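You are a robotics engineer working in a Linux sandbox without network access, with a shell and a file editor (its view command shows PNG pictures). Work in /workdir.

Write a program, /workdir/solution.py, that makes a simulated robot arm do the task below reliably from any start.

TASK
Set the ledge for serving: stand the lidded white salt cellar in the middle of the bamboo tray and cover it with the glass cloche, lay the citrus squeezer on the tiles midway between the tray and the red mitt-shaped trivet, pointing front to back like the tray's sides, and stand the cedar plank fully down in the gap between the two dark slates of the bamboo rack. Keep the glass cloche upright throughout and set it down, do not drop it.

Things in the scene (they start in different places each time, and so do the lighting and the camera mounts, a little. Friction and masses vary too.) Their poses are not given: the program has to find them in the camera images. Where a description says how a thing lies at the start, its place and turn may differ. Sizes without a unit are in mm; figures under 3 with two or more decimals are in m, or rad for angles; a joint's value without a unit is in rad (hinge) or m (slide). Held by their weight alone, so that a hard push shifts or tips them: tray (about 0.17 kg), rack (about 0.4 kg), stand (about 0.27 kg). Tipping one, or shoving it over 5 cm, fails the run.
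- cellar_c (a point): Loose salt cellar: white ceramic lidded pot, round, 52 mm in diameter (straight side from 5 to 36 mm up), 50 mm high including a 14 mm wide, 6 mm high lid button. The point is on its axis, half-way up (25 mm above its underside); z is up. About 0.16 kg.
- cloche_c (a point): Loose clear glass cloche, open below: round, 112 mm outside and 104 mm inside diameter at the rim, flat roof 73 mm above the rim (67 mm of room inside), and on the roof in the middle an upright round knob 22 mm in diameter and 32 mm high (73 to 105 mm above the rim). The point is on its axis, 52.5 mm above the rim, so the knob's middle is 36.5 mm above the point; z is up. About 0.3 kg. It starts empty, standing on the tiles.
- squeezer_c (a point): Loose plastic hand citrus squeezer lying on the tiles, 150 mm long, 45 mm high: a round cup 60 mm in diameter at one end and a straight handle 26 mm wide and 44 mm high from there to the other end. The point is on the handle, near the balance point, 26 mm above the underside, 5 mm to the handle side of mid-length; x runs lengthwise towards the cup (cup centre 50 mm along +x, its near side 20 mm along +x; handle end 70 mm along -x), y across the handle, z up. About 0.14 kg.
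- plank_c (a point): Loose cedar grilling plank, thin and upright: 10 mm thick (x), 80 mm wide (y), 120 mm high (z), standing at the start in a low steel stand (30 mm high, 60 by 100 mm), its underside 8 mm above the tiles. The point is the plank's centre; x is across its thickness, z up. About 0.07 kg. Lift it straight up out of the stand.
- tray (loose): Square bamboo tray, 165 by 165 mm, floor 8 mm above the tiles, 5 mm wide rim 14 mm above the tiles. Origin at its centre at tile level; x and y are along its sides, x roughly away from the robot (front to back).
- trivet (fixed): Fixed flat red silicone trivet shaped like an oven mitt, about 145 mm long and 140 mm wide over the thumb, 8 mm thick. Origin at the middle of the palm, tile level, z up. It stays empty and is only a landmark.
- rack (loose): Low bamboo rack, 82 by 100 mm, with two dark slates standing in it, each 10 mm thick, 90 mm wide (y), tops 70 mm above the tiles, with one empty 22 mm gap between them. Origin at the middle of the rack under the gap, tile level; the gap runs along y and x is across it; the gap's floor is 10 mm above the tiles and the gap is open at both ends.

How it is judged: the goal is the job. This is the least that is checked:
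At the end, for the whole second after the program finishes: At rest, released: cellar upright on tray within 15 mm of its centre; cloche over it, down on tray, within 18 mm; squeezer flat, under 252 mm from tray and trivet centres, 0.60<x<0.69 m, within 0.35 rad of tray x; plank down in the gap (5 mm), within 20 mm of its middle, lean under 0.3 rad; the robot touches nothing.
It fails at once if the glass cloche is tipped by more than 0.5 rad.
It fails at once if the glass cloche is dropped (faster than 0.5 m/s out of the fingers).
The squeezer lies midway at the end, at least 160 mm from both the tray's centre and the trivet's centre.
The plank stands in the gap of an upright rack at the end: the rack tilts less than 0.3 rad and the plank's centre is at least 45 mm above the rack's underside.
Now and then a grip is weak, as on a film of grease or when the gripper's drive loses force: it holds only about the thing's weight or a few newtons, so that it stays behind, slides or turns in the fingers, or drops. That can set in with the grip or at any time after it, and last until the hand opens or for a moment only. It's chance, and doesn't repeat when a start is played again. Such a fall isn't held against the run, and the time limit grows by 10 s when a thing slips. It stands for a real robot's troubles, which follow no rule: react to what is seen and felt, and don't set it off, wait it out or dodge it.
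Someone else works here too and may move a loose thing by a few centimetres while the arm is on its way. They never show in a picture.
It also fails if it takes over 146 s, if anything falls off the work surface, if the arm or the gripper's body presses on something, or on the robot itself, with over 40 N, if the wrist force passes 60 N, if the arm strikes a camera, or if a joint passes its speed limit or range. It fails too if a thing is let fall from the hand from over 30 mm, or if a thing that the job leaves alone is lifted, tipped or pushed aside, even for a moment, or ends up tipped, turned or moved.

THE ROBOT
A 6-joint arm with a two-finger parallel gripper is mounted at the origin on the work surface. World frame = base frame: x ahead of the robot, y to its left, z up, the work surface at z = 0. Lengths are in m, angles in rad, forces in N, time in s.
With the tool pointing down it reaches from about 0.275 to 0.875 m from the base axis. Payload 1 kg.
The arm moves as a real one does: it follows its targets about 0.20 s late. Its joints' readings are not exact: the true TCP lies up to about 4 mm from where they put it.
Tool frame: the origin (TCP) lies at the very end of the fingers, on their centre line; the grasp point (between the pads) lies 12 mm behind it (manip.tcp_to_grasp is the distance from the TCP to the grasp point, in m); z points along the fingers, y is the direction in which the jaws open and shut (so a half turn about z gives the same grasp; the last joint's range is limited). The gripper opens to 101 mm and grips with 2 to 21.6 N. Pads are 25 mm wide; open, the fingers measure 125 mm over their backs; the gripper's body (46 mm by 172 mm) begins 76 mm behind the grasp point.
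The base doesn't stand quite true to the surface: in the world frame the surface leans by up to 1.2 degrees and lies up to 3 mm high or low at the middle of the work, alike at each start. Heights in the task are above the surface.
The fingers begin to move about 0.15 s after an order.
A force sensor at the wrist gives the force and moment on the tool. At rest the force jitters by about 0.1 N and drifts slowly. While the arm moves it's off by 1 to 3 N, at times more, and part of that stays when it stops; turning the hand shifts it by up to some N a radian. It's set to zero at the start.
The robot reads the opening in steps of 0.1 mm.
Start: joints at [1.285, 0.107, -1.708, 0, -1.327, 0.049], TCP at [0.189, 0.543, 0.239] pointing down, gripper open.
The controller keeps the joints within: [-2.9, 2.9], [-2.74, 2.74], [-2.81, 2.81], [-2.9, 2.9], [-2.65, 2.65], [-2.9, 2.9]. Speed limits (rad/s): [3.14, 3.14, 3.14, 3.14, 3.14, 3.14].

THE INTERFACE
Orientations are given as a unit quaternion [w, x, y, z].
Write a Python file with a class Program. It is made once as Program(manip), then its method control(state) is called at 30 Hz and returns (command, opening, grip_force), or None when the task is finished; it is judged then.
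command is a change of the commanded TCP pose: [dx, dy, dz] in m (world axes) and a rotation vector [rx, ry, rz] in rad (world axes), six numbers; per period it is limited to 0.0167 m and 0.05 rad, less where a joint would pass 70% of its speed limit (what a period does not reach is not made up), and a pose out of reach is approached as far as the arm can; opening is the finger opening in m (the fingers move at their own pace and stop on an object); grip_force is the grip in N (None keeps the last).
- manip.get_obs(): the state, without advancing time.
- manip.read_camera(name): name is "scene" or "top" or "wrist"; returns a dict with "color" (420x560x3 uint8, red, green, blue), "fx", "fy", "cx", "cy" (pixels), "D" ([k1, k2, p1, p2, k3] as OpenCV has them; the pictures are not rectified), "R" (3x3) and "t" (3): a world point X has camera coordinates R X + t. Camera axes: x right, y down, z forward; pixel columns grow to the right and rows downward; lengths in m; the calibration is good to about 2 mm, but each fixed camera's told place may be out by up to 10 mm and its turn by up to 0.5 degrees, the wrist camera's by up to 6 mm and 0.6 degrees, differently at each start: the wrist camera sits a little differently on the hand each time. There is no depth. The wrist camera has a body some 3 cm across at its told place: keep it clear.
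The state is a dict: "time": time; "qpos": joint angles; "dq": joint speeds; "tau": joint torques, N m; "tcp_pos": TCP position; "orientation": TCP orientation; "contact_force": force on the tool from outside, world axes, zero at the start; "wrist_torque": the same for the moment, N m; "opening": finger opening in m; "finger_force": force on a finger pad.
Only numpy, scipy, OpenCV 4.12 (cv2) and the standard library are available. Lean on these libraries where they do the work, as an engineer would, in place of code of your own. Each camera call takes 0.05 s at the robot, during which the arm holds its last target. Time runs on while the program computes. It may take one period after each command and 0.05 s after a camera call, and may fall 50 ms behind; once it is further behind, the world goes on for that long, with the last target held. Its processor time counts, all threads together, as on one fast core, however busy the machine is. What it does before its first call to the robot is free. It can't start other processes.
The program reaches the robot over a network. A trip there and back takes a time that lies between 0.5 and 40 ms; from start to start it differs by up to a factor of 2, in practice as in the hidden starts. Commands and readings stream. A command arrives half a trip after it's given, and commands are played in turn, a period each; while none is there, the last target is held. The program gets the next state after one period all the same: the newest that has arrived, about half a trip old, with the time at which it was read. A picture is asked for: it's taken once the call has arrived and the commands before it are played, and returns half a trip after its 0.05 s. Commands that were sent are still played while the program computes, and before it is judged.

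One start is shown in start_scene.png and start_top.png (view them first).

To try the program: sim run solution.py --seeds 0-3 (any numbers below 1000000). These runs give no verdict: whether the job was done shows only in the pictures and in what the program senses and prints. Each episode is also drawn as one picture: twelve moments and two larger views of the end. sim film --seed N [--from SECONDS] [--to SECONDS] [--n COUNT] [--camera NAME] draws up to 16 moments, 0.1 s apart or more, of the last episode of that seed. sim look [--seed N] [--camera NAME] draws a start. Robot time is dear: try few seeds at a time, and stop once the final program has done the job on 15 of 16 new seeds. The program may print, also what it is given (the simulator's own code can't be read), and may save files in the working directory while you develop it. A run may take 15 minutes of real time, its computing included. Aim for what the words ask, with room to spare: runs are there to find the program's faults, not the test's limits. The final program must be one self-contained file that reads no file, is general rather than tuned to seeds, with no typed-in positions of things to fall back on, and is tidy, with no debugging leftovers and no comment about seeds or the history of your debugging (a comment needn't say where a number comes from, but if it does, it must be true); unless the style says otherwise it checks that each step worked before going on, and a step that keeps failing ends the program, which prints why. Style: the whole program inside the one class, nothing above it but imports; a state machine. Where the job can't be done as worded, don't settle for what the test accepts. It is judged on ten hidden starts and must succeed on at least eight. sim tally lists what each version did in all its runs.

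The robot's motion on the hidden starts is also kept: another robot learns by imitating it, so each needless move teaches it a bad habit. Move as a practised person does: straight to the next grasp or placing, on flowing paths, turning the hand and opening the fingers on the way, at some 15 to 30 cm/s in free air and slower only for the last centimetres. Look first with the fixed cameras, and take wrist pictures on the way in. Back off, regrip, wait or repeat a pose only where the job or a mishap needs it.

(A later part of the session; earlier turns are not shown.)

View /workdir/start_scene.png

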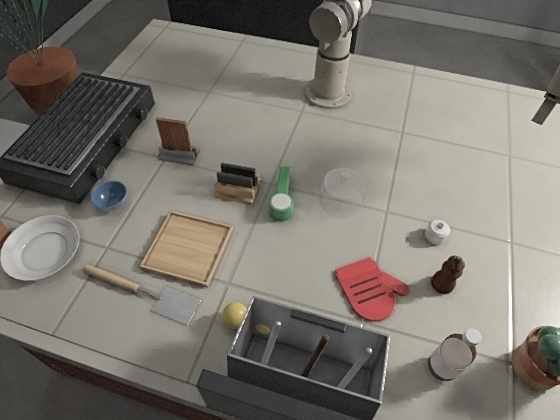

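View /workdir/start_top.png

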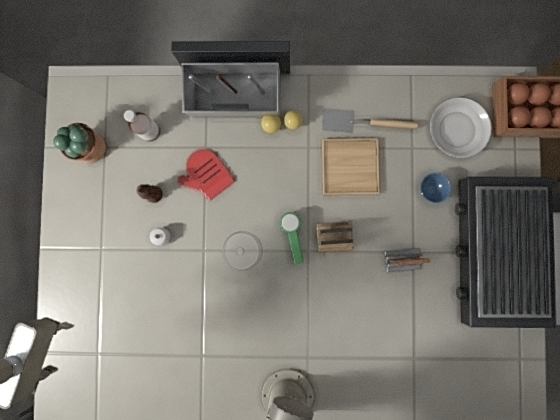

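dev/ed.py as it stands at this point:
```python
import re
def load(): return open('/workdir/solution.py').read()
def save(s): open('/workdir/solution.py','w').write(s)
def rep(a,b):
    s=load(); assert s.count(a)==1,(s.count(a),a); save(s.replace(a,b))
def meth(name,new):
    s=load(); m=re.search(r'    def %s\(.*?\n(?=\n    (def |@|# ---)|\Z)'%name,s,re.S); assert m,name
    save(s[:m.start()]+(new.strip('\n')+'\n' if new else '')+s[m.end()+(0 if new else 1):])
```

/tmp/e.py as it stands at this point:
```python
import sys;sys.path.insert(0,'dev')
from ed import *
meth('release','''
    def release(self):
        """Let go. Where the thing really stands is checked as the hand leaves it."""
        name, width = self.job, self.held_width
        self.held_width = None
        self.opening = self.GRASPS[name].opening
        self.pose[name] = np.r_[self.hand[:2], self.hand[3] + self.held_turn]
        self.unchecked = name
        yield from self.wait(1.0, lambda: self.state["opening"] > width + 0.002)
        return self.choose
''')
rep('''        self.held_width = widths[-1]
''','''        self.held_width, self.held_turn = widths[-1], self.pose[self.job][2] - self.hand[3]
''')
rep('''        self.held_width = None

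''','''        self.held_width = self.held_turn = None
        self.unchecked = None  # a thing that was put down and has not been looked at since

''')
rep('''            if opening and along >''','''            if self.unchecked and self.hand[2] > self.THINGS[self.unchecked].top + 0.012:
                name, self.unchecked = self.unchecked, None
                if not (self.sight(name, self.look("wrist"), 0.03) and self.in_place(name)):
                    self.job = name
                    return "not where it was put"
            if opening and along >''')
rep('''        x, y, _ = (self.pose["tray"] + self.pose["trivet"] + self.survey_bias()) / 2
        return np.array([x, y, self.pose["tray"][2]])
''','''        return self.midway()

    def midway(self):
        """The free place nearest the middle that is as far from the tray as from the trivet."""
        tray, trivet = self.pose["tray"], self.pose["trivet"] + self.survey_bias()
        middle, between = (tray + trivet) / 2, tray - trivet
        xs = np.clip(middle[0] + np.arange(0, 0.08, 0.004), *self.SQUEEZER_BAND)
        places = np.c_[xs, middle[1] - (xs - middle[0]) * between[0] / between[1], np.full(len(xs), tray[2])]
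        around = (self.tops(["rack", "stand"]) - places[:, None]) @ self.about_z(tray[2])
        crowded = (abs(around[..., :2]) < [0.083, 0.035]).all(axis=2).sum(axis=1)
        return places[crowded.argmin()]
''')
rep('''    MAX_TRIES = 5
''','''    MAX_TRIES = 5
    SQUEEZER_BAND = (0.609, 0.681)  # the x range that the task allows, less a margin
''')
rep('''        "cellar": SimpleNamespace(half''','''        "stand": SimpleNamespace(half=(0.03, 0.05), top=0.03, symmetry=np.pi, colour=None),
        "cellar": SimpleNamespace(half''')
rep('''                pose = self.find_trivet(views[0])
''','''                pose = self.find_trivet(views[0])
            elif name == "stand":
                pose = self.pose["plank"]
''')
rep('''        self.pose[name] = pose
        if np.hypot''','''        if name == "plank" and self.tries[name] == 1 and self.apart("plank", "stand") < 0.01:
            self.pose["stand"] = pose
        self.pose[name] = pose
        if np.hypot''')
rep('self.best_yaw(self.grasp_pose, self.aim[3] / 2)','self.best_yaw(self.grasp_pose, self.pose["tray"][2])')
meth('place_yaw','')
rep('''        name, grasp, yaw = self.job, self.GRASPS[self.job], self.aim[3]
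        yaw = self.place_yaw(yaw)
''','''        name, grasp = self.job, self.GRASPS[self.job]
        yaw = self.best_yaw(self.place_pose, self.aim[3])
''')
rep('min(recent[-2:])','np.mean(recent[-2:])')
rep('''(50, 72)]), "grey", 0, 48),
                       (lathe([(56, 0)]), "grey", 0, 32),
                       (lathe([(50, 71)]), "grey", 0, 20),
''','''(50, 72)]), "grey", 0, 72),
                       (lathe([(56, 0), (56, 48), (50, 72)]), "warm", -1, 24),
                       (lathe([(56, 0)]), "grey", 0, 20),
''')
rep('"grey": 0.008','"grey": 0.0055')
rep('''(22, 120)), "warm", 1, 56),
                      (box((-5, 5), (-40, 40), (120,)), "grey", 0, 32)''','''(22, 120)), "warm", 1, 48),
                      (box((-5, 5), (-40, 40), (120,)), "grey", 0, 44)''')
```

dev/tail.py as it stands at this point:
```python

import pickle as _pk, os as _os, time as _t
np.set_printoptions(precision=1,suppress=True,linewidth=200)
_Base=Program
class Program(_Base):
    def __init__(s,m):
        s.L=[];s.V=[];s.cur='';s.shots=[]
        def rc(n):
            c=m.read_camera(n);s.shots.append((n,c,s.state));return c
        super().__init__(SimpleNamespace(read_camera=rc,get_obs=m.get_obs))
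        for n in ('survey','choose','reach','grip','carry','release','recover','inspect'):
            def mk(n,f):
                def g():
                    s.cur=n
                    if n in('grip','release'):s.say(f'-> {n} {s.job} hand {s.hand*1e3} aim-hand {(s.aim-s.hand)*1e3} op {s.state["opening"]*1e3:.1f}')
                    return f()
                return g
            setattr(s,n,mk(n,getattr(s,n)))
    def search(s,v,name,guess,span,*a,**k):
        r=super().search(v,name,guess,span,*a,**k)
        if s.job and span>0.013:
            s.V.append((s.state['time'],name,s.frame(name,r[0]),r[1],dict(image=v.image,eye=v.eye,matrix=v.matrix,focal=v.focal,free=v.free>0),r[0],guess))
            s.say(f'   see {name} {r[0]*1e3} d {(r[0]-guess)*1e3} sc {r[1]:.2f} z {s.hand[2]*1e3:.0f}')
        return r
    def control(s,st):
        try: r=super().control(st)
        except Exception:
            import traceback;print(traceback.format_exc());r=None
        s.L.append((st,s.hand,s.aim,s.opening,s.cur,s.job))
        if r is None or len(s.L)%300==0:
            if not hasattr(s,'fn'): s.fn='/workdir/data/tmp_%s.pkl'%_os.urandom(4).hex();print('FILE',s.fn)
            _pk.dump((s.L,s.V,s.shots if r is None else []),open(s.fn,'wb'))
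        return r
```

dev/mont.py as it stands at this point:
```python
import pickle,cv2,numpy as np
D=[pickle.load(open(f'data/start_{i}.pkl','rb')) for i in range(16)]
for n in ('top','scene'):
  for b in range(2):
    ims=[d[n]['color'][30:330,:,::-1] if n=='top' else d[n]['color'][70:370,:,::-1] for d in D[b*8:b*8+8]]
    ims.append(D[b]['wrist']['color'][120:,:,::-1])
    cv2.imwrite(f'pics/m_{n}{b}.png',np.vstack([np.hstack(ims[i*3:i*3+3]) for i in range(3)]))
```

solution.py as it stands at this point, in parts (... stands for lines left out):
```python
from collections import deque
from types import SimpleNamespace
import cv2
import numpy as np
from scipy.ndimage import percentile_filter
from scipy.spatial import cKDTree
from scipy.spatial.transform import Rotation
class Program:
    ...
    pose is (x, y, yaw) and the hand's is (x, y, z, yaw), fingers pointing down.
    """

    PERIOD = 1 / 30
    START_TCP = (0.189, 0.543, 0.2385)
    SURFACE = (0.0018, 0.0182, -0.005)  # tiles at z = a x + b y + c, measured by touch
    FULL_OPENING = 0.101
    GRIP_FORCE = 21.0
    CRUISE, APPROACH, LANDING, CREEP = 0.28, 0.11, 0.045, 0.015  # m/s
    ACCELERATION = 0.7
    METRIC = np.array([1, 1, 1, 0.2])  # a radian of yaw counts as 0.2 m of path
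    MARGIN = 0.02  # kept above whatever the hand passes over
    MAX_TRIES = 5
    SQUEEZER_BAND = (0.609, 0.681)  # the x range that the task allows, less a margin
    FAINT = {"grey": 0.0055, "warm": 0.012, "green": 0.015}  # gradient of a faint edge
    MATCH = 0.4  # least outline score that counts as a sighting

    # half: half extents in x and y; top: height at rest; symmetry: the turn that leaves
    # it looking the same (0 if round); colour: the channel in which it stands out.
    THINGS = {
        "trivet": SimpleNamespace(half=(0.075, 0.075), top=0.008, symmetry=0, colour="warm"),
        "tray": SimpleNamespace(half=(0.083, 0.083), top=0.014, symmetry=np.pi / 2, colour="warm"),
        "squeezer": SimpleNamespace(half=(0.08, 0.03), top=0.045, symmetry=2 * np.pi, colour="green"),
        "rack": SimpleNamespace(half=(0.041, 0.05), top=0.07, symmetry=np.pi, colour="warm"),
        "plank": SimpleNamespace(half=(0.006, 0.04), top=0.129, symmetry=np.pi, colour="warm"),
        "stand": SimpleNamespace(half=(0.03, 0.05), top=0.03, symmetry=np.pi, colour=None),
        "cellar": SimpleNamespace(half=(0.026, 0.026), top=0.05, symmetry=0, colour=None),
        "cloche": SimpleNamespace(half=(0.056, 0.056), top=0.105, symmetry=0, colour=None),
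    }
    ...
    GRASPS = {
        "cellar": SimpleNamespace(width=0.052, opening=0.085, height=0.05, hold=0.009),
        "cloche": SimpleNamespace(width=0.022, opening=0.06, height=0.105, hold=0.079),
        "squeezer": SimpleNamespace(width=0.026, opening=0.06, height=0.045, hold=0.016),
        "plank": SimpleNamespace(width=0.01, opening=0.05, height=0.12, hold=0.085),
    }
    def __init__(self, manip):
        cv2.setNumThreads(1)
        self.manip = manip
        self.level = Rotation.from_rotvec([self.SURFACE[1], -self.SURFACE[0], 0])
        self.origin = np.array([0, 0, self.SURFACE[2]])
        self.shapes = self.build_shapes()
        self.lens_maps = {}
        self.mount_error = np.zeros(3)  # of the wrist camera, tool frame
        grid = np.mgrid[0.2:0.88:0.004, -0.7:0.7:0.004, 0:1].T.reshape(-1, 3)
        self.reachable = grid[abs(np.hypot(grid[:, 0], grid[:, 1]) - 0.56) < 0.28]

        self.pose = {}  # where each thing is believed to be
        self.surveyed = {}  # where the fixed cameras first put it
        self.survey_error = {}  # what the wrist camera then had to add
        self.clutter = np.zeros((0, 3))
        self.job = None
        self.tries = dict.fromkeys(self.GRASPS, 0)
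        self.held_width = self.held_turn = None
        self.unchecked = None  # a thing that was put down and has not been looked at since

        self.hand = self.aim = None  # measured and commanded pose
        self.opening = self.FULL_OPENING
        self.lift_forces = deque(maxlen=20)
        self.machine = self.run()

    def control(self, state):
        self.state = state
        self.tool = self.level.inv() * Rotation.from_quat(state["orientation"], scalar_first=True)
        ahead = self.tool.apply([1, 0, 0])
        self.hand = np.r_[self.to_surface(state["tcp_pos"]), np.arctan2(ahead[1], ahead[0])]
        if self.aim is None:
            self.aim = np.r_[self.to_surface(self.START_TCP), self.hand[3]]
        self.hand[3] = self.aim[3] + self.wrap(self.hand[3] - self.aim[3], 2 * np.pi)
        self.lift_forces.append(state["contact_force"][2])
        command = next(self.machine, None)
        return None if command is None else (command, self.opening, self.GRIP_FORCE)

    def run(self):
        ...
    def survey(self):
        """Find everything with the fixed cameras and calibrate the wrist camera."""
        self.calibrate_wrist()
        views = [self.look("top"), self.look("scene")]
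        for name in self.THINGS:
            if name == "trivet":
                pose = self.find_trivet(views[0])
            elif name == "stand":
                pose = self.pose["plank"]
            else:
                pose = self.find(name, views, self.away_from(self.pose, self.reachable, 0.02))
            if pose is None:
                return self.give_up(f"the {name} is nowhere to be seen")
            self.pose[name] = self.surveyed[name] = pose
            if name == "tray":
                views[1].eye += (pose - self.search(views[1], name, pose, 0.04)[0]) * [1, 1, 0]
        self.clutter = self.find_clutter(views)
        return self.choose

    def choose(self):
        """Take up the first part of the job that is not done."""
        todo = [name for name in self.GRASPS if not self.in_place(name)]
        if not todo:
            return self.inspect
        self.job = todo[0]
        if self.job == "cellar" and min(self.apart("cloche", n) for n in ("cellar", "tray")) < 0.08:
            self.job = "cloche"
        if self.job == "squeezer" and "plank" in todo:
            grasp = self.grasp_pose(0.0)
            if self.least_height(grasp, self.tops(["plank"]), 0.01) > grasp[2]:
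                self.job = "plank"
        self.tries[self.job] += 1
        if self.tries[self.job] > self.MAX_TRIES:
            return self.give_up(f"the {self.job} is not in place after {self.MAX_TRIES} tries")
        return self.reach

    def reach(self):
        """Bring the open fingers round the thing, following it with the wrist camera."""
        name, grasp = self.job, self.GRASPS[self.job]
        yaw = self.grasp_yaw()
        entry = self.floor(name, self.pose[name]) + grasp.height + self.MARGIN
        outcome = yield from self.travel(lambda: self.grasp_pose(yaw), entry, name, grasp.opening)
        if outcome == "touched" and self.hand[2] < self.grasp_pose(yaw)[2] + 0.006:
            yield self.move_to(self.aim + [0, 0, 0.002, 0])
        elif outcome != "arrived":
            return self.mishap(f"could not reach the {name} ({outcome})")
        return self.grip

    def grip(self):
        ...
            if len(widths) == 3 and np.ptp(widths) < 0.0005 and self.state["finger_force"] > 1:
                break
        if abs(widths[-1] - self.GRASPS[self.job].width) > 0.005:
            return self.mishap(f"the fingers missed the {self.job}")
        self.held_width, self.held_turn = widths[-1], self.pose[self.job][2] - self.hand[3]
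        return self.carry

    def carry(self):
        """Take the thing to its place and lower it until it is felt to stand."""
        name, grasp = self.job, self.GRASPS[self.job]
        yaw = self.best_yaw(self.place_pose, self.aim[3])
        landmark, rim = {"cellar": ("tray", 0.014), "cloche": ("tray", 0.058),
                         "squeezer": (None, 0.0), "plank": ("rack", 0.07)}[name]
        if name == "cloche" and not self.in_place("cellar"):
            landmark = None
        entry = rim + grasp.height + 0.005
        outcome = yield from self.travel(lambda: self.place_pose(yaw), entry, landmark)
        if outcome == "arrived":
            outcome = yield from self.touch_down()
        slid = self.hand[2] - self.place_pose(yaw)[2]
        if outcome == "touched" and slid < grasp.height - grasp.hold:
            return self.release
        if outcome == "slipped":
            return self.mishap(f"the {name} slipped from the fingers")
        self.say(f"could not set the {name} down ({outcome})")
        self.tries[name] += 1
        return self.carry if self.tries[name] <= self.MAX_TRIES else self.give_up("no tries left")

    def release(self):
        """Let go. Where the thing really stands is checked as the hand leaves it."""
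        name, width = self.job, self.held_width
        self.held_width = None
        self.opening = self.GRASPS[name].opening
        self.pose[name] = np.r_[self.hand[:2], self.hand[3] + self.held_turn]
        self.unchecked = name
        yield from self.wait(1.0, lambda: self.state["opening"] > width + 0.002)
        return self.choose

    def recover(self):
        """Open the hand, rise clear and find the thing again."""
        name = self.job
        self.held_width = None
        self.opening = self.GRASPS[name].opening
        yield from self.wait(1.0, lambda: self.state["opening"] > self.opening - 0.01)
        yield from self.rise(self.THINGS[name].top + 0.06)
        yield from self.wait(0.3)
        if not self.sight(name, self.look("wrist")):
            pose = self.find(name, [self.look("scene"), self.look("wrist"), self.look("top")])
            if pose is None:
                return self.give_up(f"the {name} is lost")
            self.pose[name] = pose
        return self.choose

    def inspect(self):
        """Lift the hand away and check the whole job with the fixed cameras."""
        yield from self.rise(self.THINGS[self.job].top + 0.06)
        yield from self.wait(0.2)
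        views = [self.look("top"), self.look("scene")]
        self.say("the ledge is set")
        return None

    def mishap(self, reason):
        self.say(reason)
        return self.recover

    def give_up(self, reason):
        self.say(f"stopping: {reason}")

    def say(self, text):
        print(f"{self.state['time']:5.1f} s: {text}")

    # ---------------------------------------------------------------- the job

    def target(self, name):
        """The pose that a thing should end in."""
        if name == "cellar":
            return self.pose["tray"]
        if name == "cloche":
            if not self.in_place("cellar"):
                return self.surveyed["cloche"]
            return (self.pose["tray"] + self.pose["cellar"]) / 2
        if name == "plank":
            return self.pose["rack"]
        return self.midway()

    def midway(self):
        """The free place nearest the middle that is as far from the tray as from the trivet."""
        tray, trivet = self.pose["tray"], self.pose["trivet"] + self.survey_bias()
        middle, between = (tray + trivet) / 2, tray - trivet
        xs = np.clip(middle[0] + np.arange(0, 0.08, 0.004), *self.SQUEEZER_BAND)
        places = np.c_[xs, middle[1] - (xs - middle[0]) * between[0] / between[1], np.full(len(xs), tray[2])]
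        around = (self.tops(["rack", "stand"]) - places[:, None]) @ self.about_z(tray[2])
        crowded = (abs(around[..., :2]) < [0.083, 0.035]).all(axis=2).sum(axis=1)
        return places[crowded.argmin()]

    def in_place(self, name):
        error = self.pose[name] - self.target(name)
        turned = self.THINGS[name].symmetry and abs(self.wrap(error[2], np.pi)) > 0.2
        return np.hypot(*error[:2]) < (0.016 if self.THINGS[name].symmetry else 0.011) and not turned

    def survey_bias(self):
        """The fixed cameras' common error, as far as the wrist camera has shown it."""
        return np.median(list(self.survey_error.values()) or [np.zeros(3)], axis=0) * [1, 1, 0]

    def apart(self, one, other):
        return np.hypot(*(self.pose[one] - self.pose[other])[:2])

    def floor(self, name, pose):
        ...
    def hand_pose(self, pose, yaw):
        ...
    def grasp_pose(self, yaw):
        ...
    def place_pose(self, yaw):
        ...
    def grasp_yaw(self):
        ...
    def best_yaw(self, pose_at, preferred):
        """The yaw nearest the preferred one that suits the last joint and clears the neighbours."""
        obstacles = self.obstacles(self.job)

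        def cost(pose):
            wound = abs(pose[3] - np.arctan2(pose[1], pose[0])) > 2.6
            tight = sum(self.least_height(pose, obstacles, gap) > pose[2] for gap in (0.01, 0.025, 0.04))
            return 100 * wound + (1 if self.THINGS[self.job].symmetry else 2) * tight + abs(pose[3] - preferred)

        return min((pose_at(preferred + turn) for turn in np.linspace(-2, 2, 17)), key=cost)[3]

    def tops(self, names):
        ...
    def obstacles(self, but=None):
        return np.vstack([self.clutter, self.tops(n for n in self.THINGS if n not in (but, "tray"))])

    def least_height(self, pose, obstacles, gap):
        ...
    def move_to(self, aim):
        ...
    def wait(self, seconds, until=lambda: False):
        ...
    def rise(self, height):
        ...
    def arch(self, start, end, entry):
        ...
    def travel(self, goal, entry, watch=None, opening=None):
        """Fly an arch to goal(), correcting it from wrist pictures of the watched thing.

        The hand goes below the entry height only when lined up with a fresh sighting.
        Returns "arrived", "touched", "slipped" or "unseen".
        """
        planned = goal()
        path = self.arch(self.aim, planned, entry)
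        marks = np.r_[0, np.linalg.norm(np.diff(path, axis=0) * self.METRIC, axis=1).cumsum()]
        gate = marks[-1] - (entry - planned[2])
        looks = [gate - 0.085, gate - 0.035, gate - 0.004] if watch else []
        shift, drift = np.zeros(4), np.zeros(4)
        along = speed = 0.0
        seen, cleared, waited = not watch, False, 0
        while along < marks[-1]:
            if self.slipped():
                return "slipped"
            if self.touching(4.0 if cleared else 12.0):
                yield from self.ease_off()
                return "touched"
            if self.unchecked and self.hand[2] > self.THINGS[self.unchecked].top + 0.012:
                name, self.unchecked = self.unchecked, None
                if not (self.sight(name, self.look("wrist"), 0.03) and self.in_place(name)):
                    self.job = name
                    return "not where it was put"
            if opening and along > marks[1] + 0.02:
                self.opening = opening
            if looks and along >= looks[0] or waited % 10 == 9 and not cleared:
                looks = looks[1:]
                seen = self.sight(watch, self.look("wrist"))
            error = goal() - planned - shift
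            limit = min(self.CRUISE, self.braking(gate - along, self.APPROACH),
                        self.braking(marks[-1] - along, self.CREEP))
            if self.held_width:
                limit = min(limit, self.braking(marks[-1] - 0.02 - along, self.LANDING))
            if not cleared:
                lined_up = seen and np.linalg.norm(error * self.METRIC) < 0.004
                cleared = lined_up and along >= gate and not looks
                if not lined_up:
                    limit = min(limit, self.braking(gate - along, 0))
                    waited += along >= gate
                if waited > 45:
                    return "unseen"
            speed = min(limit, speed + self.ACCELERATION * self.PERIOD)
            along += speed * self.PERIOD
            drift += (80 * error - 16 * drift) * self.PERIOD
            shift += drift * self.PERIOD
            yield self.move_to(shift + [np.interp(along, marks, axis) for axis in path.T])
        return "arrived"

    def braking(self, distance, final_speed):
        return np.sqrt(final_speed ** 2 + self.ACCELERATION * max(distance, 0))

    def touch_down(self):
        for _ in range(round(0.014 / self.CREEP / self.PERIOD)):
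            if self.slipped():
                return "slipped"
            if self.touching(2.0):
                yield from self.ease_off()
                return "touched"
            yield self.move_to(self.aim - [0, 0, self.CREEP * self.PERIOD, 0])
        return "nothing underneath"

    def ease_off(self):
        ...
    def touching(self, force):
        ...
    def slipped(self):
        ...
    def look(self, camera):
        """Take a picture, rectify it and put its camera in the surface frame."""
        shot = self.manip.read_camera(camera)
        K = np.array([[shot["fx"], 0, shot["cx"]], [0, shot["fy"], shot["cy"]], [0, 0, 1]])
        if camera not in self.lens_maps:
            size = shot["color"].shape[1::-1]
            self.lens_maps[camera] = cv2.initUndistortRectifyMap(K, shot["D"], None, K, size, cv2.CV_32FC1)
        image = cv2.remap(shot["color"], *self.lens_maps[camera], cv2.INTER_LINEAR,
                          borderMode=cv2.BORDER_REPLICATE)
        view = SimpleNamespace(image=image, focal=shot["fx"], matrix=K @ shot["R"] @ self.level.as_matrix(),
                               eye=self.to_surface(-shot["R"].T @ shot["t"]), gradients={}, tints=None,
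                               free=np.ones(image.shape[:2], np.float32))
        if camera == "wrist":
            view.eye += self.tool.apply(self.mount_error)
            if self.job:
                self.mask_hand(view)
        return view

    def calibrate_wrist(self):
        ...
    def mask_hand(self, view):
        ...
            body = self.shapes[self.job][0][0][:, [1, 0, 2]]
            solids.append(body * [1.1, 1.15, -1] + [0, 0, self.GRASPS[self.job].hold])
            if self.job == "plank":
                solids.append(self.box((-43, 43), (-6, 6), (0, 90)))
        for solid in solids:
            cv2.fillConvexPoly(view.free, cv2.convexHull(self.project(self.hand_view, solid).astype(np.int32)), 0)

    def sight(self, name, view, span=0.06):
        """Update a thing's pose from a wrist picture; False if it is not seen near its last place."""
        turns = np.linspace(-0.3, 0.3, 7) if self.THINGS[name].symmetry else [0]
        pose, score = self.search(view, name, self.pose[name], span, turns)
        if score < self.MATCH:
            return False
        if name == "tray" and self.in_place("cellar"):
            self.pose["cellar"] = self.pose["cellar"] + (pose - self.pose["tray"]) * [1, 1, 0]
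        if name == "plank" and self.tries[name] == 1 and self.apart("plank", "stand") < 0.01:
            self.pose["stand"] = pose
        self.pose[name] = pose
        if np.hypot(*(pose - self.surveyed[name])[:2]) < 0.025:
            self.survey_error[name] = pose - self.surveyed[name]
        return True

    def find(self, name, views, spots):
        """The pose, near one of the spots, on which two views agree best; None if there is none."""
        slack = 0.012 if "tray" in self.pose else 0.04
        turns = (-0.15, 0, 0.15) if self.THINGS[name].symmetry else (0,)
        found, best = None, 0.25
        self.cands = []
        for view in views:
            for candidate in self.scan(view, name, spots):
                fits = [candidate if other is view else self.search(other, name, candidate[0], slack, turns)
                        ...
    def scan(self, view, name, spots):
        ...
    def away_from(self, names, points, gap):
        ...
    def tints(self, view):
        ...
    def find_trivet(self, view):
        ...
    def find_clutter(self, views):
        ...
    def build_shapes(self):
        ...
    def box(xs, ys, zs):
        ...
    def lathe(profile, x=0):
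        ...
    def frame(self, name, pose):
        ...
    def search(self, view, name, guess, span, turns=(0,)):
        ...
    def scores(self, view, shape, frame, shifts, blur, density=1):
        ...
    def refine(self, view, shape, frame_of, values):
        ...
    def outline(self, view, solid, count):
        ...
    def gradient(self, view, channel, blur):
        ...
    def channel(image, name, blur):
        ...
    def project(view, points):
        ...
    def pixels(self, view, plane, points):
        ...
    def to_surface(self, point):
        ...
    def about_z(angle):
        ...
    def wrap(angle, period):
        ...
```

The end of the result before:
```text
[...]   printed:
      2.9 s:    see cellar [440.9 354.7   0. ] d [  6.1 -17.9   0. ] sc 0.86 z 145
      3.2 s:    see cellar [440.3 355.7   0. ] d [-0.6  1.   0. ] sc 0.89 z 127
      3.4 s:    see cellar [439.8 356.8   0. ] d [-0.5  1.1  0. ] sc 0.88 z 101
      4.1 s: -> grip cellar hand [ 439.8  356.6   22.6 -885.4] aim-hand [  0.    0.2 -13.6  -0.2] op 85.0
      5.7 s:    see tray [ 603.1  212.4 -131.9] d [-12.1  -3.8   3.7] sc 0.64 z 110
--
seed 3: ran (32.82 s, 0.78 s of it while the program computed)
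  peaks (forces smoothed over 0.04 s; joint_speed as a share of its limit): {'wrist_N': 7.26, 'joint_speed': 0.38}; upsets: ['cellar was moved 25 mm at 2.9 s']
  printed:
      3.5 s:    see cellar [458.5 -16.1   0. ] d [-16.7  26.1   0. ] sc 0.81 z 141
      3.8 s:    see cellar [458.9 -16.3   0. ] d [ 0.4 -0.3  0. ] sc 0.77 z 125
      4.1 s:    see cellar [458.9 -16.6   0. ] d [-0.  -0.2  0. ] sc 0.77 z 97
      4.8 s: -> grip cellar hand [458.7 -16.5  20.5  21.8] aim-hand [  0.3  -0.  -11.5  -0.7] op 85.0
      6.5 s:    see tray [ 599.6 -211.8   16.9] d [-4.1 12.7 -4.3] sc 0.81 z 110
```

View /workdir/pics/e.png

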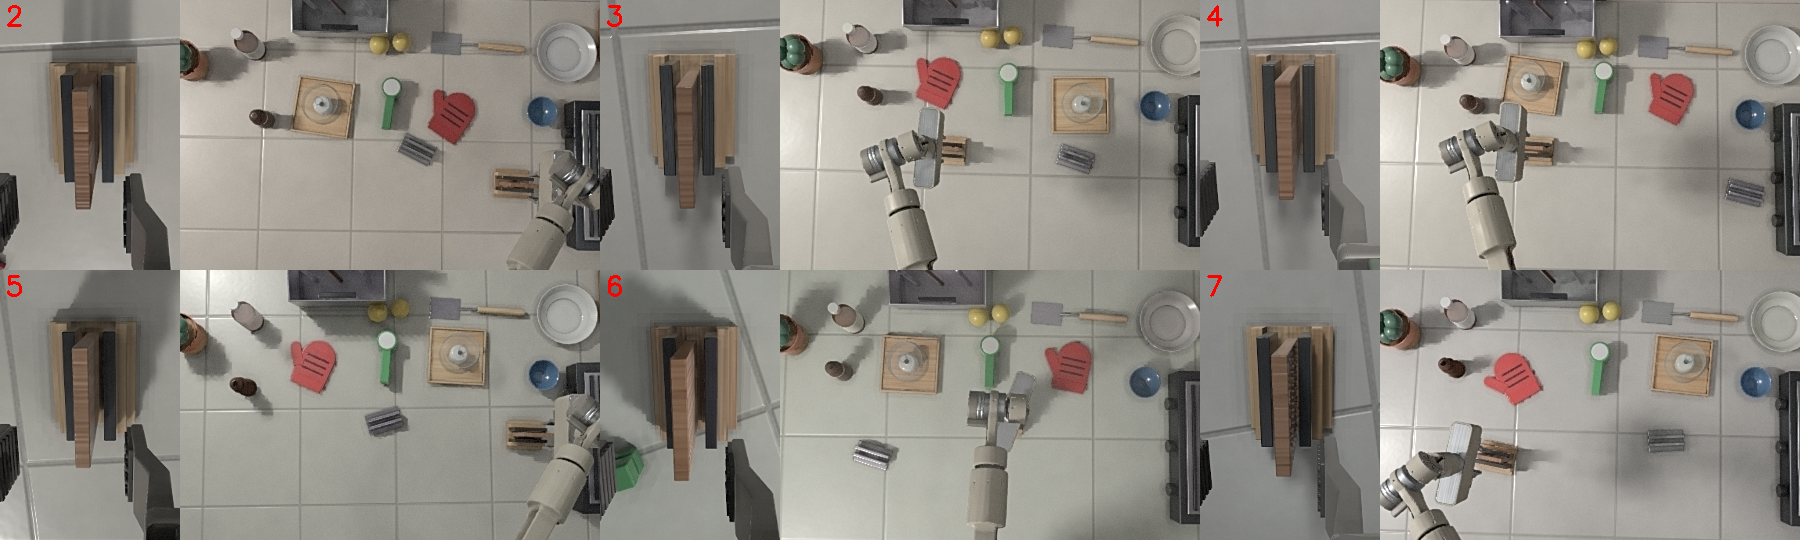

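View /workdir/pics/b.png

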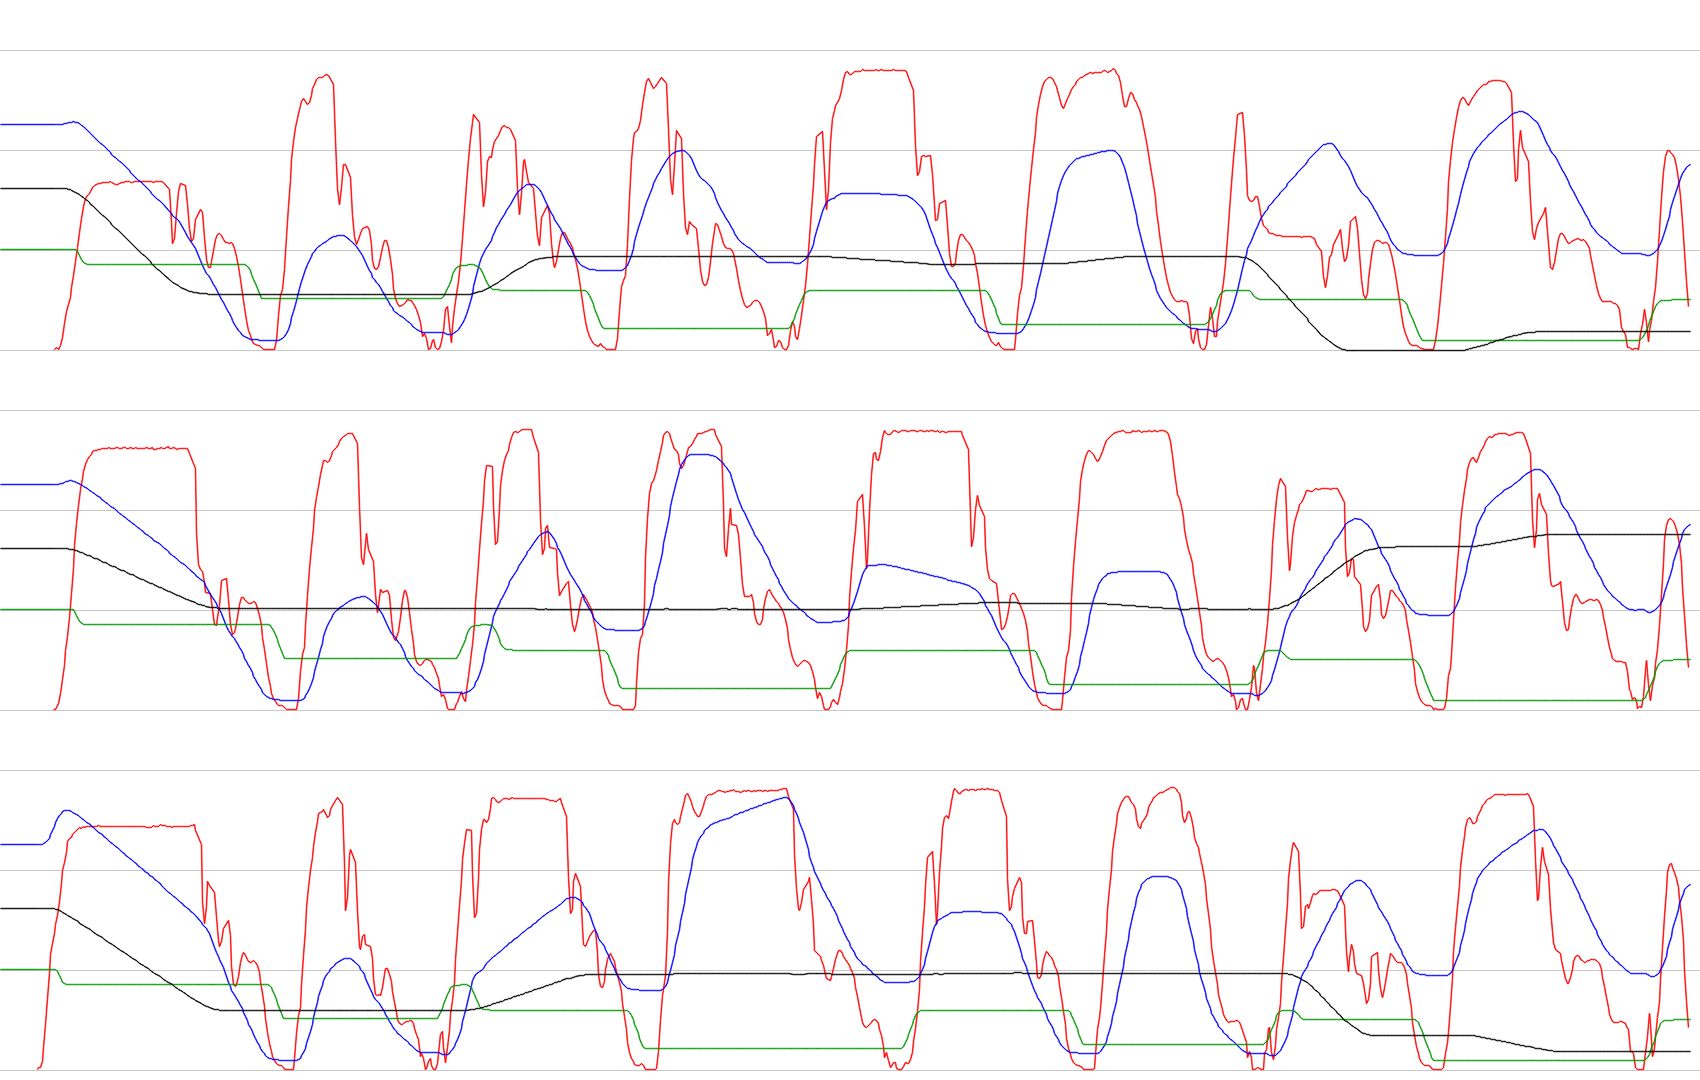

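```bash
cd /workdir; cat > /tmp/e.py <<'E'
import sys;sys.path.insert(0,'dev')
from ed import *
meth('arch','''
    def route(self, end, entry):
        """The shortest arch to a pose. A load goes round a tall thing if that keeps it much lower."""
        obstacles = self.obstacles(self.job if self.held_width else None)
        paths = [self.arch(end, entry, obstacles, bow) for bow in ((0, -0.15, 0.15, -0.3, 0.3) if self.held_width else (0,))]
        radii = [np.hypot(path[:, 0], path[:, 1]) for path in paths]
        paths = [path for path, radius in zip(paths, radii)
                 if min(0.32, radii[0].min()) <= radius.min() and radius.max() < radii[0].max() + 0.01]
        return min(paths, key=lambda path: self.milestones(path)[-1] + path[:, 2].max())

    def arch(self, end, entry, obstacles, bow):
        """A path up, across and down with rounded corners, upright below the entry height."""
        start = self.aim
        across = (end - start) * [1, 1, 0, 1]
        span = np.linalg.norm(across * self.METRIC) + 1e-9

        def track(u):
            return start + np.outer(u, across) + np.outer(4 * bow * u * (1 - u), [-across[1], across[0], 0, 0])

        stations = np.linspace(0, 1, int(span / 0.025) + 2)
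        need = self.MARGIN + self.least_heights(track(stations), obstacles, 0.025)
        bend, t = min(0.5, 0.08 / span), np.linspace(0, 1, 16)
        u = np.r_[bend * t ** 2, np.linspace(bend, 1 - bend, 16), 1 - bend * (1 - t) ** 2]
        leave, enter = max(start[2], need[0] - 0.008), max(entry + 0.01, need[-1])
        rounding = min(0.035, span / 2)
        while True:
            first, second = leave + min(rounding, leave - start[2]), enter + rounding
            z = first + u * (second - first)
            z[:16] -= (first - leave) * (1 - t) ** 2
            z[-16:] -= rounding * t ** 2
            short = need - np.interp(stations, u, z)
            worst = 1 + short[1:].argmax()
            if short[worst] < 0.001:
                break
            leave += 0.005 * (leave < need[worst]) * (1.05 - stations[worst])
            enter += 0.005 * (enter < need[worst]) * (0.05 + stations[worst])
        path = track(u)
        path[:, 2] = z
        return np.vstack([start, path, end])

    def milestones(self, path):
        return np.r_[0, np.linalg.norm(np.diff(path, axis=0) * self.METRIC, axis=1).cumsum()]
''')
meth('least_height','''
    def least_heights(self, poses, obstacles, gap):
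        """For each hand pose, the lowest TCP height at which hand and load clear all within a gap."""
        # Each part is (centre x, centre y, half x, half y, underside above the TCP): the
        # fingers, the body, the camera and the load, as low as it can slide without falling.
        parts = [(0, 0, 0.013, self.GRASPS[self.job].opening / 2 + 0.012, 0),
                 (0, 0, 0.023, 0.086, 0.087),
                 (0.066, -0.023, 0.02, 0.02, 0.128)]
        if self.held_width:
            half = self.THINGS[self.job].half
            parts.append((0, 0, max(half), min(half), -self.GRASPS[self.job].height))
        poses = np.atleast_2d(poses)
        local = (obstacles[:, :2] @ [1, 1j] - (poses[:, :2] @ [1, 1j])[:, None]) * np.exp(-1j * poses[:, 3:4])
        return np.max([(((abs(local.real - x) < half_x + gap) & (abs(local.imag - y) < half_y + gap))
                        * obstacles[:, 2]).max(axis=1) - under for x, y, half_x, half_y, under in parts], axis=0)
''')
rep('self.least_height(grasp, self.tops(["plank"]), 0.01) >','self.least_heights(grasp, self.tops(["plank"]), 0.015)[0] >')
rep('self.least_height(pose, obstacles, gap) >','self.least_heights(pose, obstacles, gap)[0] >')
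rep('if n not in (but, "tray"))','if n != but)')
rep('''        obstacles = self.obstacles(self.job)

''','''        obstacles = self.obstacles(self.job)
        obstacles = obstacles[obstacles[:, 2] > 0.02]

''')
rep('''        path = self.arch(self.aim, planned, entry)
        marks = np.r_[0, np.linalg.norm(np.diff(path, axis=0) * self.METRIC, axis=1).cumsum()]
''','''        path = self.route(planned, entry)
        marks = self.milestones(path)
''')
rep('[gate - 0.085, gate - 0.035, gate - 0.004]','[gate - 0.055, gate - 0.005]')
rep('''            error = goal() - planned - shift
''','''            error = goal() - planned - shift
            if np.hypot(*error[:2]) > 0.08:
                return "its place has changed"
''')
rep('''                return "slipped"
            if self.touching(4.0''','''                return "slipped"
            if self.weak_periods > 3 and np.hypot(*(self.aim[:2] - self.pose[self.job][:2])) < 0.002:
                return "weak"
            if self.touching(4.0''')
rep('''        command = next(''','''        weak = self.held_width and state["finger_force"] < 0.75 * self.grip_force
        self.weak_periods = self.weak_periods + 1 if weak else 0
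        command = next(''')
rep('self.opening, self.GRIP_FORCE)','self.opening, self.grip_force)')
rep('''        self.opening = self.FULL_OPENING
''','''        self.opening, self.grip_force = self.FULL_OPENING, self.GRIP_FORCE
        self.weak_periods = 0
''')
meth('carry','''
    def carry(self):
        """Take the thing to its place and lower it until it is felt to stand."""
        name, grasp = self.job, self.GRASPS[self.job]
        yaw = self.best_yaw(self.place_pose, self.aim[3])
        landmark, rim = self.DESTINATIONS[name]
        if name == "cloche" and not self.in_place("cellar"):
            landmark = None
        outcome = yield from self.travel(lambda: self.place_pose(yaw), rim + grasp.height + 0.005, landmark)
        if outcome == "weak":
            return self.regrip
        height = self.place_pose(yaw)[2]
        if outcome == "arrived":
            outcome = yield from self.lower(height)
        if outcome == "touched" and name == "squeezer" and self.hand[2] > height + 0.012:
            self.grip_force = self.LOOSE_GRIP  # it has turned in the fingers: let the tiles level it
            yield from self.wait(0.2)
            outcome = yield from self.lower(height + 0.005, 12.0, 0)
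            self.grip_force = self.GRIP_FORCE
            if outcome == "nothing underneath":
                return self.release
        if outcome == "slipped":
            return self.dropped
        if outcome == "touched" and self.hand[2] < height + grasp.height - grasp.hold:
            return self.release
        self.say(f"could not set the {name} down ({outcome})")
        return self.carry if self.may_try() else None

    def regrip(self):
        """The grip felt weak at lift-off: put the thing back, open and grip afresh."""
        self.say(f"the grip on the {self.job} is weak")
        height = self.grasp_pose(self.aim[3])[2]
        while self.aim[2] > max(self.hand[2], height) + 0.008:
            yield self.move_to(self.aim - 0.008 * self.UP)
        if (yield from self.lower(height, 4.0, 0)) == "slipped":
            return self.dropped
        yield from self.wait(0.15)
        width, self.held_width, self.opening = self.held_width, None, self.GRASPS[self.job].opening
        yield from self.wait(1.0, lambda: self.state["opening"] > width + 0.008)
        yield from self.lower(height, 4.0, 0)
        return self.grip if self.may_try() else None

    def dropped(self):
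        self.pose[self.job] = np.r_[self.hand[:2], self.hand[3] + self.held_turn]
        return self.mishap(f"the {self.job} slipped from the fingers")
''')
meth('touch_down','''
    def lower(self, height, force=2.0, beyond=0.014):
        """Go straight down to a height, then creep a little beyond it, until a force is felt."""
        while self.aim[2] > height - beyond:
            if self.slipped():
                return "slipped"
            if self.touching(force):
                yield from self.ease_off()
                return "touched"
            speed = min(self.APPROACH, self.braking((self.aim[2] - height) / 2, self.CREEP))
            yield self.move_to(self.aim - speed * self.PERIOD * self.UP)
        return "nothing underneath"
''')
rep('''        self.tries[self.job] += 1
        if self.tries[self.job] > self.MAX_TRIES:
            return self.give_up(f"the {self.job} is not in place after {self.MAX_TRIES} tries")
        return self.reach
''','''        return self.reach if self.may_try() else None
''')
rep('''    def mishap(''','''    def may_try(self):
        self.tries[self.job] += 1
        if self.tries[self.job] > self.MAX_TRIES:
            self.give_up(f"the {self.job} is not in place after {self.MAX_TRIES} tries")
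        return self.tries[self.job] <= self.MAX_TRIES

    def mishap(''')
rep('''    GRIP_FORCE = 21.0
''','''    GRIP_FORCE, LOOSE_GRIP = 21.0, 3.0
''')
rep('MAX_TRIES = 5','MAX_TRIES = 6')
rep('''    MARGIN = ''','''    UP = np.array([0, 0, 1, 0])
    MARGIN = ''')
rep('''
    def __init__(''','''    # The landmark watched on the way to a thing's place, and the height it must clear there.
    DESTINATIONS = {"cellar": ("tray", 0.014), "cloche": ("tray", 0.058),
                    "squeezer": (None, 0.0), "plank": ("rack", 0.07)}

    def __init__(''')
rep('self.grasp_pose(yaw)[2] + 0.006','self.grasp_pose(yaw)[2] + 0.016')
meth('recover','''
    def recover(self):
        """Open the hand, rise clear and find the thing again, drawing back if the arm hides it."""
        name = self.job
        self.held_width = self.unchecked = None
        self.opening = self.GRASPS[name].opening
        yield from self.wait(1.0, lambda: self.state["opening"] > self.opening - 0.02)
        yield from self.rise(self.THINGS[name].top + 0.06)
        others = [other for other in self.GRASPS if other != name]
        for drawn_back in (False, True):
            if drawn_back:
                yield from self.rise(0.24)
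                yield from self.glide(np.r_[self.aim[:2] * 0.3 / np.hypot(*self.aim[:2]), self.aim[2:]])
            yield from self.wait(0.3)
            wrist = self.look("wrist")
            if self.sight(name, wrist, 0.08):
                return self.choose
            pose = self.find(name, [self.look("top"), self.look("scene")], self.away_from(others, self.reachable, 0.02))
            if pose is not None:
                self.pose[name] = pose
                return self.choose
        return self.give_up(f"the {name} is not to be seen standing anywhere")
''')
meth('inspect','''
    def inspect(self):
        """Lift the hand away and check that nothing has left its place."""
        yield from self.rise(self.THINGS[self.job].top + 0.06)
        yield from self.wait(0.1)
        if not self.check_last():
            return self.mishap(f"the {self.job} is not where it was put")
        sightings = {name: [] for name in ("cellar", "cloche", "squeezer")}
        for view in (self.look("top"), self.look("scene")):
            tray, score = self.search(view, "tray", self.pose["tray"], 0.05)
            if score > self.MATCH:
                view.eye += (self.pose["tray"] - tray) * [1, 1, 0]
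                for name, fits in sightings.items():
                    fits.append(self.search(view, name, self.pose[name], 0.05))
        for name, fits in sightings.items():
            poses = [pose for pose, score in fits if score > self.MATCH]
            if poses and all(np.hypot(*(pose - self.pose[name])[:2]) > 0.012 for pose, _ in fits):
                self.say(f"the {name} has been moved")
                self.pose[name] = poses[0]
        if not all(map(self.in_place, self.GRASPS)):
            return self.choose
        self.say("the ledge is set")
        return None

    def check_last(self):
        """See whether the thing last put down stands in its place; if not, it is the job again."""
        name, self.unchecked = self.unchecked, None
        if name is None or self.sight(name, self.look("wrist"), 0.025) and self.in_place(name):
            return True
        self.job = name
        return False
''')
rep('''                name, self.unchecked = self.unchecked, None
                if not (self.sight(name, self.look("wrist"), 0.03) and self.in_place(name)):
                    self.job = name
''','''                if not self.check_last():
''')
meth('rise','''
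    def glide(self, end):
        """Move in a straight line, starting and stopping gently."""
        start = self.aim
        length = np.linalg.norm((end - start) * self.METRIC)
        seconds = max(2.2 * np.sqrt(length), 1.5 * length / self.CRUISE)
        for u in np.linspace(0, 1, int(seconds / self.PERIOD) + 2)[1:]:
            yield self.move_to(start + (end - start) * u * u * (3 - 2 * u))

    def rise(self, height):
        yield from self.glide(self.aim + max(height - self.aim[2], 0) * self.UP)
''')
meth('in_place','''
    def in_place(self, name):
        target = self.target(name)
        x, y, turn = (self.pose[name] - target) @ self.about_z(target[2])
        if name == "plank":  # its top may lean well across the gap
            return abs(x) < 0.02 and abs(y) < 0.013 and abs(self.wrap(turn, np.pi)) < 0.2
        return np.hypot(x, y) < 0.01 and (name != "squeezer" or abs(self.wrap(turn, np.pi)) < 0.15)
''')
meth('sight','''
    def sight(self, name, view, span=0.06):
        """Update a thing's pose from a wrist picture; False if it is not seen near its last place."""
        turns = np.linspace(-4 * span, 4 * span, 5) if self.THINGS[name].symmetry else (0,)
        pose, score = self.search(view, name, self.pose[name], span, turns)
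        if score < (self.GLASS_MATCH if name == "cloche" else self.MATCH):
            return False
        laden = name == "tray" and self.in_place("cellar")
        if laden:
            self.pose["cellar"] = self.pose["cellar"] + (pose - self.pose["tray"]) * [1, 1, 0]
        if name == "plank" and self.tries[name] == 1 and self.apart("plank", "stand") < 0.01:
            self.pose["stand"] = pose
        if np.hypot(*(pose - self.surveyed[name])[:2]) < 0.025:
            self.survey_error[name] = pose - self.surveyed[name]
        self.pose[name] = pose
        if laden:
            self.sight("cellar", view, 0.045)
        return True
''')
rep('''    MATCH = 0.4  #''','''    MATCH, GLASS_MATCH = 0.5, 0.33  #''')
rep('''                views[1].eye += (pose - self.search(views[1], name, pose, 0.04)[0]) * [1, 1, 0]
''','''                self.scene_error = (pose - self.search(views[1], name, pose, 0.04)[0]) * [1, 1, 0]
                views[1].eye += self.scene_error
''')
rep('''                self.mask_hand(view)
''','''                self.mask_hand(view)
        else:
            view.eye += self.survey_bias() + (camera == "scene") * self.scene_error
''')
rep('''tool frame
        grid''','''tool frame
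        self.scene_error = np.zeros(3)  # of the scene camera against the top camera
        grid''')
E
python3 /tmp/e.py; sed -i "s/'release','recover'/'release','regrip','recover'/" dev/tail.py
cat > dev/t4.py <<'E'
import pickle,time,sys;sys.path.insert(0,'.')
from solution import *
for i in range(40):
    d=pickle.load(open(f'data/start_{i}.pkl','rb'))
    p=Program(SimpleNamespace(read_camera=lambda n:d[n]));p.machine=iter([]);p.control(d['state']);p.survey()
    c=p.clutter;c=c[np.hypot(c[:,0]-.58,c[:,1]-.42)<.08]
    p.job='squeezer';g=p.grasp_pose(0.);a=[int(p.least_heights(g,o,0.005)[0]*1e3) for o in (p.clutter,p.tops(['plank']),p.tops(['rack']))]
    p.job='cloche';p.held_width=.02;p.aim=p.grasp_pose(0.);t=time.time();p.route(p.hand_pose(p.pose['tray'],0.),.168)
    print(i,len(c),(c.max(0)*1e3).round() if len(c) else 0,(np.ptp(c,axis=0)*1e3).round()[:2] if len(c) else 0,a,(p.midway()*1e3).round(),round((p.pose['tray']+p.pose['trivet'])[0]*500),round(p.apart('tray','trivet')*500),'%.3f'%(time.time()-t))
E
OPENBLAS_NUM_THREADS=1 python3 dev/t4.py
```

```text
0 16 [598. 430. 130.] [24. 60.] [0, 0, 0] [ 666.   14. -158.] 666 181 0.003
1 21 [610. 454. 130.] [60. 60.] [0, 0, 0] [620.  39. 137.] 620 206 0.002
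2 19 [598. 406. 130.] [48. 60.] [0, 0, 0] [ 609.   26. -136.] 607 190 0.004
3 18 [634. 406. 130.] [48. 48.] [0, 0, 0] [635. -12.  21.] 635 214 0.007
4 18 [634. 406. 140.] [48. 60.] [0, 0, 0] [ 661.    7. -130.] 661 206 0.004
5 22 [598. 454. 150.] [48. 60.] [0, 0, 0] [648.  31. -68.] 648 212 0.005
6 17 [646. 466. 120.] [48. 48.] [0, 0, 0] [648.  16. -32.] 648 234 0.006
7 21 [646. 466. 120.] [48. 72.] [0, 0, 0] [624.  21. -72.] 624 247 0.003
8 21 [610. 442. 130.] [48. 60.] [0, 0, 0] [644.  33.  82.] 644 207 0.004
9 22 [646. 430. 130.] [48. 60.] [0, 0, 0] [651. -11.  71.] 651 234 0.004
10 19 [610. 418. 140.] [48. 48.] [0, 0, 0] [ 629.   20. -108.] 629 215 0.003
11 19 [610. 454. 130.] [48. 60.] [0, 0, 0] [ 609.  -40. -148.] 577 212 0.002
12 19 [586. 418. 130.] [48. 48.] [0, 0, 0] [ 620.   18. -106.] 620 199 0.003
13 16 [646. 466. 140.] [36. 60.] [33, 0, 0] [650.   2. -72.] 650 245 0.003
14 15 [574. 406. 130.] [48. 36.] [0, 0, 0] [638.  54. 119.] 638 205 0.002
15 20 [622. 442. 140.] [48. 48.] [0, 0, 0] [ 651.    0. -136.] 651 212 0.003
16 20 [586. 454. 130.] [48. 60.] [0, 0, 0] [622.   2. -47.] 622 189 0.003
17 19 [634. 454. 130.] [48. 60.] [0, 0, 0] [623.  19. -41.] 623 209 0.005
18 19 [598. 442. 120.] [36. 60.] [0, 0, 0] [ 624.  -20. -128.] 624 206 0.004
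19 20 [610. 418. 130.] [48. 60.] [0, 0, 0] [ 635.   14. -126.] 635 190 0.003
20 13 [646. 406. 120.] [36. 36.] [0, 0, 0] [609. -35.  12.] 597 248 0.002
21 20 [646. 454. 130.] [48. 60.] [0, 0, 0] [ 657.   28. -125.] 657 236 0.003
22 18 [622. 394. 120.] [48. 48.] [0, 0, 0] [644.  -3.  46.] 644 185 0.002
23 19 [646. 442. 130.] [48. 60.] [0, 0, 0] [ 631.   -7. -120.] 631 179 0.003
24 21 [598. 430. 130.] [48. 60.] [0, 0, 0] [651.  12.   6.] 651 242 0.003
25 20 [598. 442. 130.] [48. 48.] [0, 0, 0] [636.  26. -31.] 636 201 0.004
26 20 [634. 466. 130.] [48. 72.] [0, 0, 0] [630.   2.  58.] 630 168 0.002
27 14 [658. 418. 120.] [48. 48.] [0, 0, 0] [670.  10. -34.] 670 212 0.003
28 18 [622. 442. 120.] [36. 60.] [0, 0, 0] [ 627.   -7. -136.] 627 253 0.003
29 20 [622. 478. 120.] [48. 72.] [0, 0, 0] [640.  16. -52.] 640 213 0.003
30 18 [598. 466. 130.] [36. 60.] [0, 0, 0] [653.  24.  41.] 653 240 0.005
31 20 [634. 454. 130.] [48. 60.] [0, 0, 0] [669.  -1.  -9.] 669 246 0.002
32 21 [586. 418. 130.] [48. 72.] [0, 0, 0] [675.  32. -52.] 675 163 0.002
33 21 [646. 466. 130.] [48. 60.] [0, 0, 0] [634.  25. -80.] 634 215 0.004
34 10 [646. 406. 120.] [36. 36.] [0, 0, 0] [630. -16.  49.] 630 236 0.003
35 18 [598. 430. 120.] [36. 60.] [0, 0, 0] [619.  39. 135.] 619 221 0.002
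36 19 [622. 454. 130.] [48. 72.] [0, 0, 0] [648.  -3. -36.] 648 253 0.003
37 19 [598. 466. 120.] [48. 48.] [0, 0, 0] [666. -12.  59.] 666 236 0.003
38 24 [622. 478. 150.] [48. 72.] [0, 0, 0] [609.  -4.  29.] 603 189 0.002
39 19 [646. 442. 130.] [48. 48.] [0, 0, 0] [643.  39. -68.] 643 205 0.003
```

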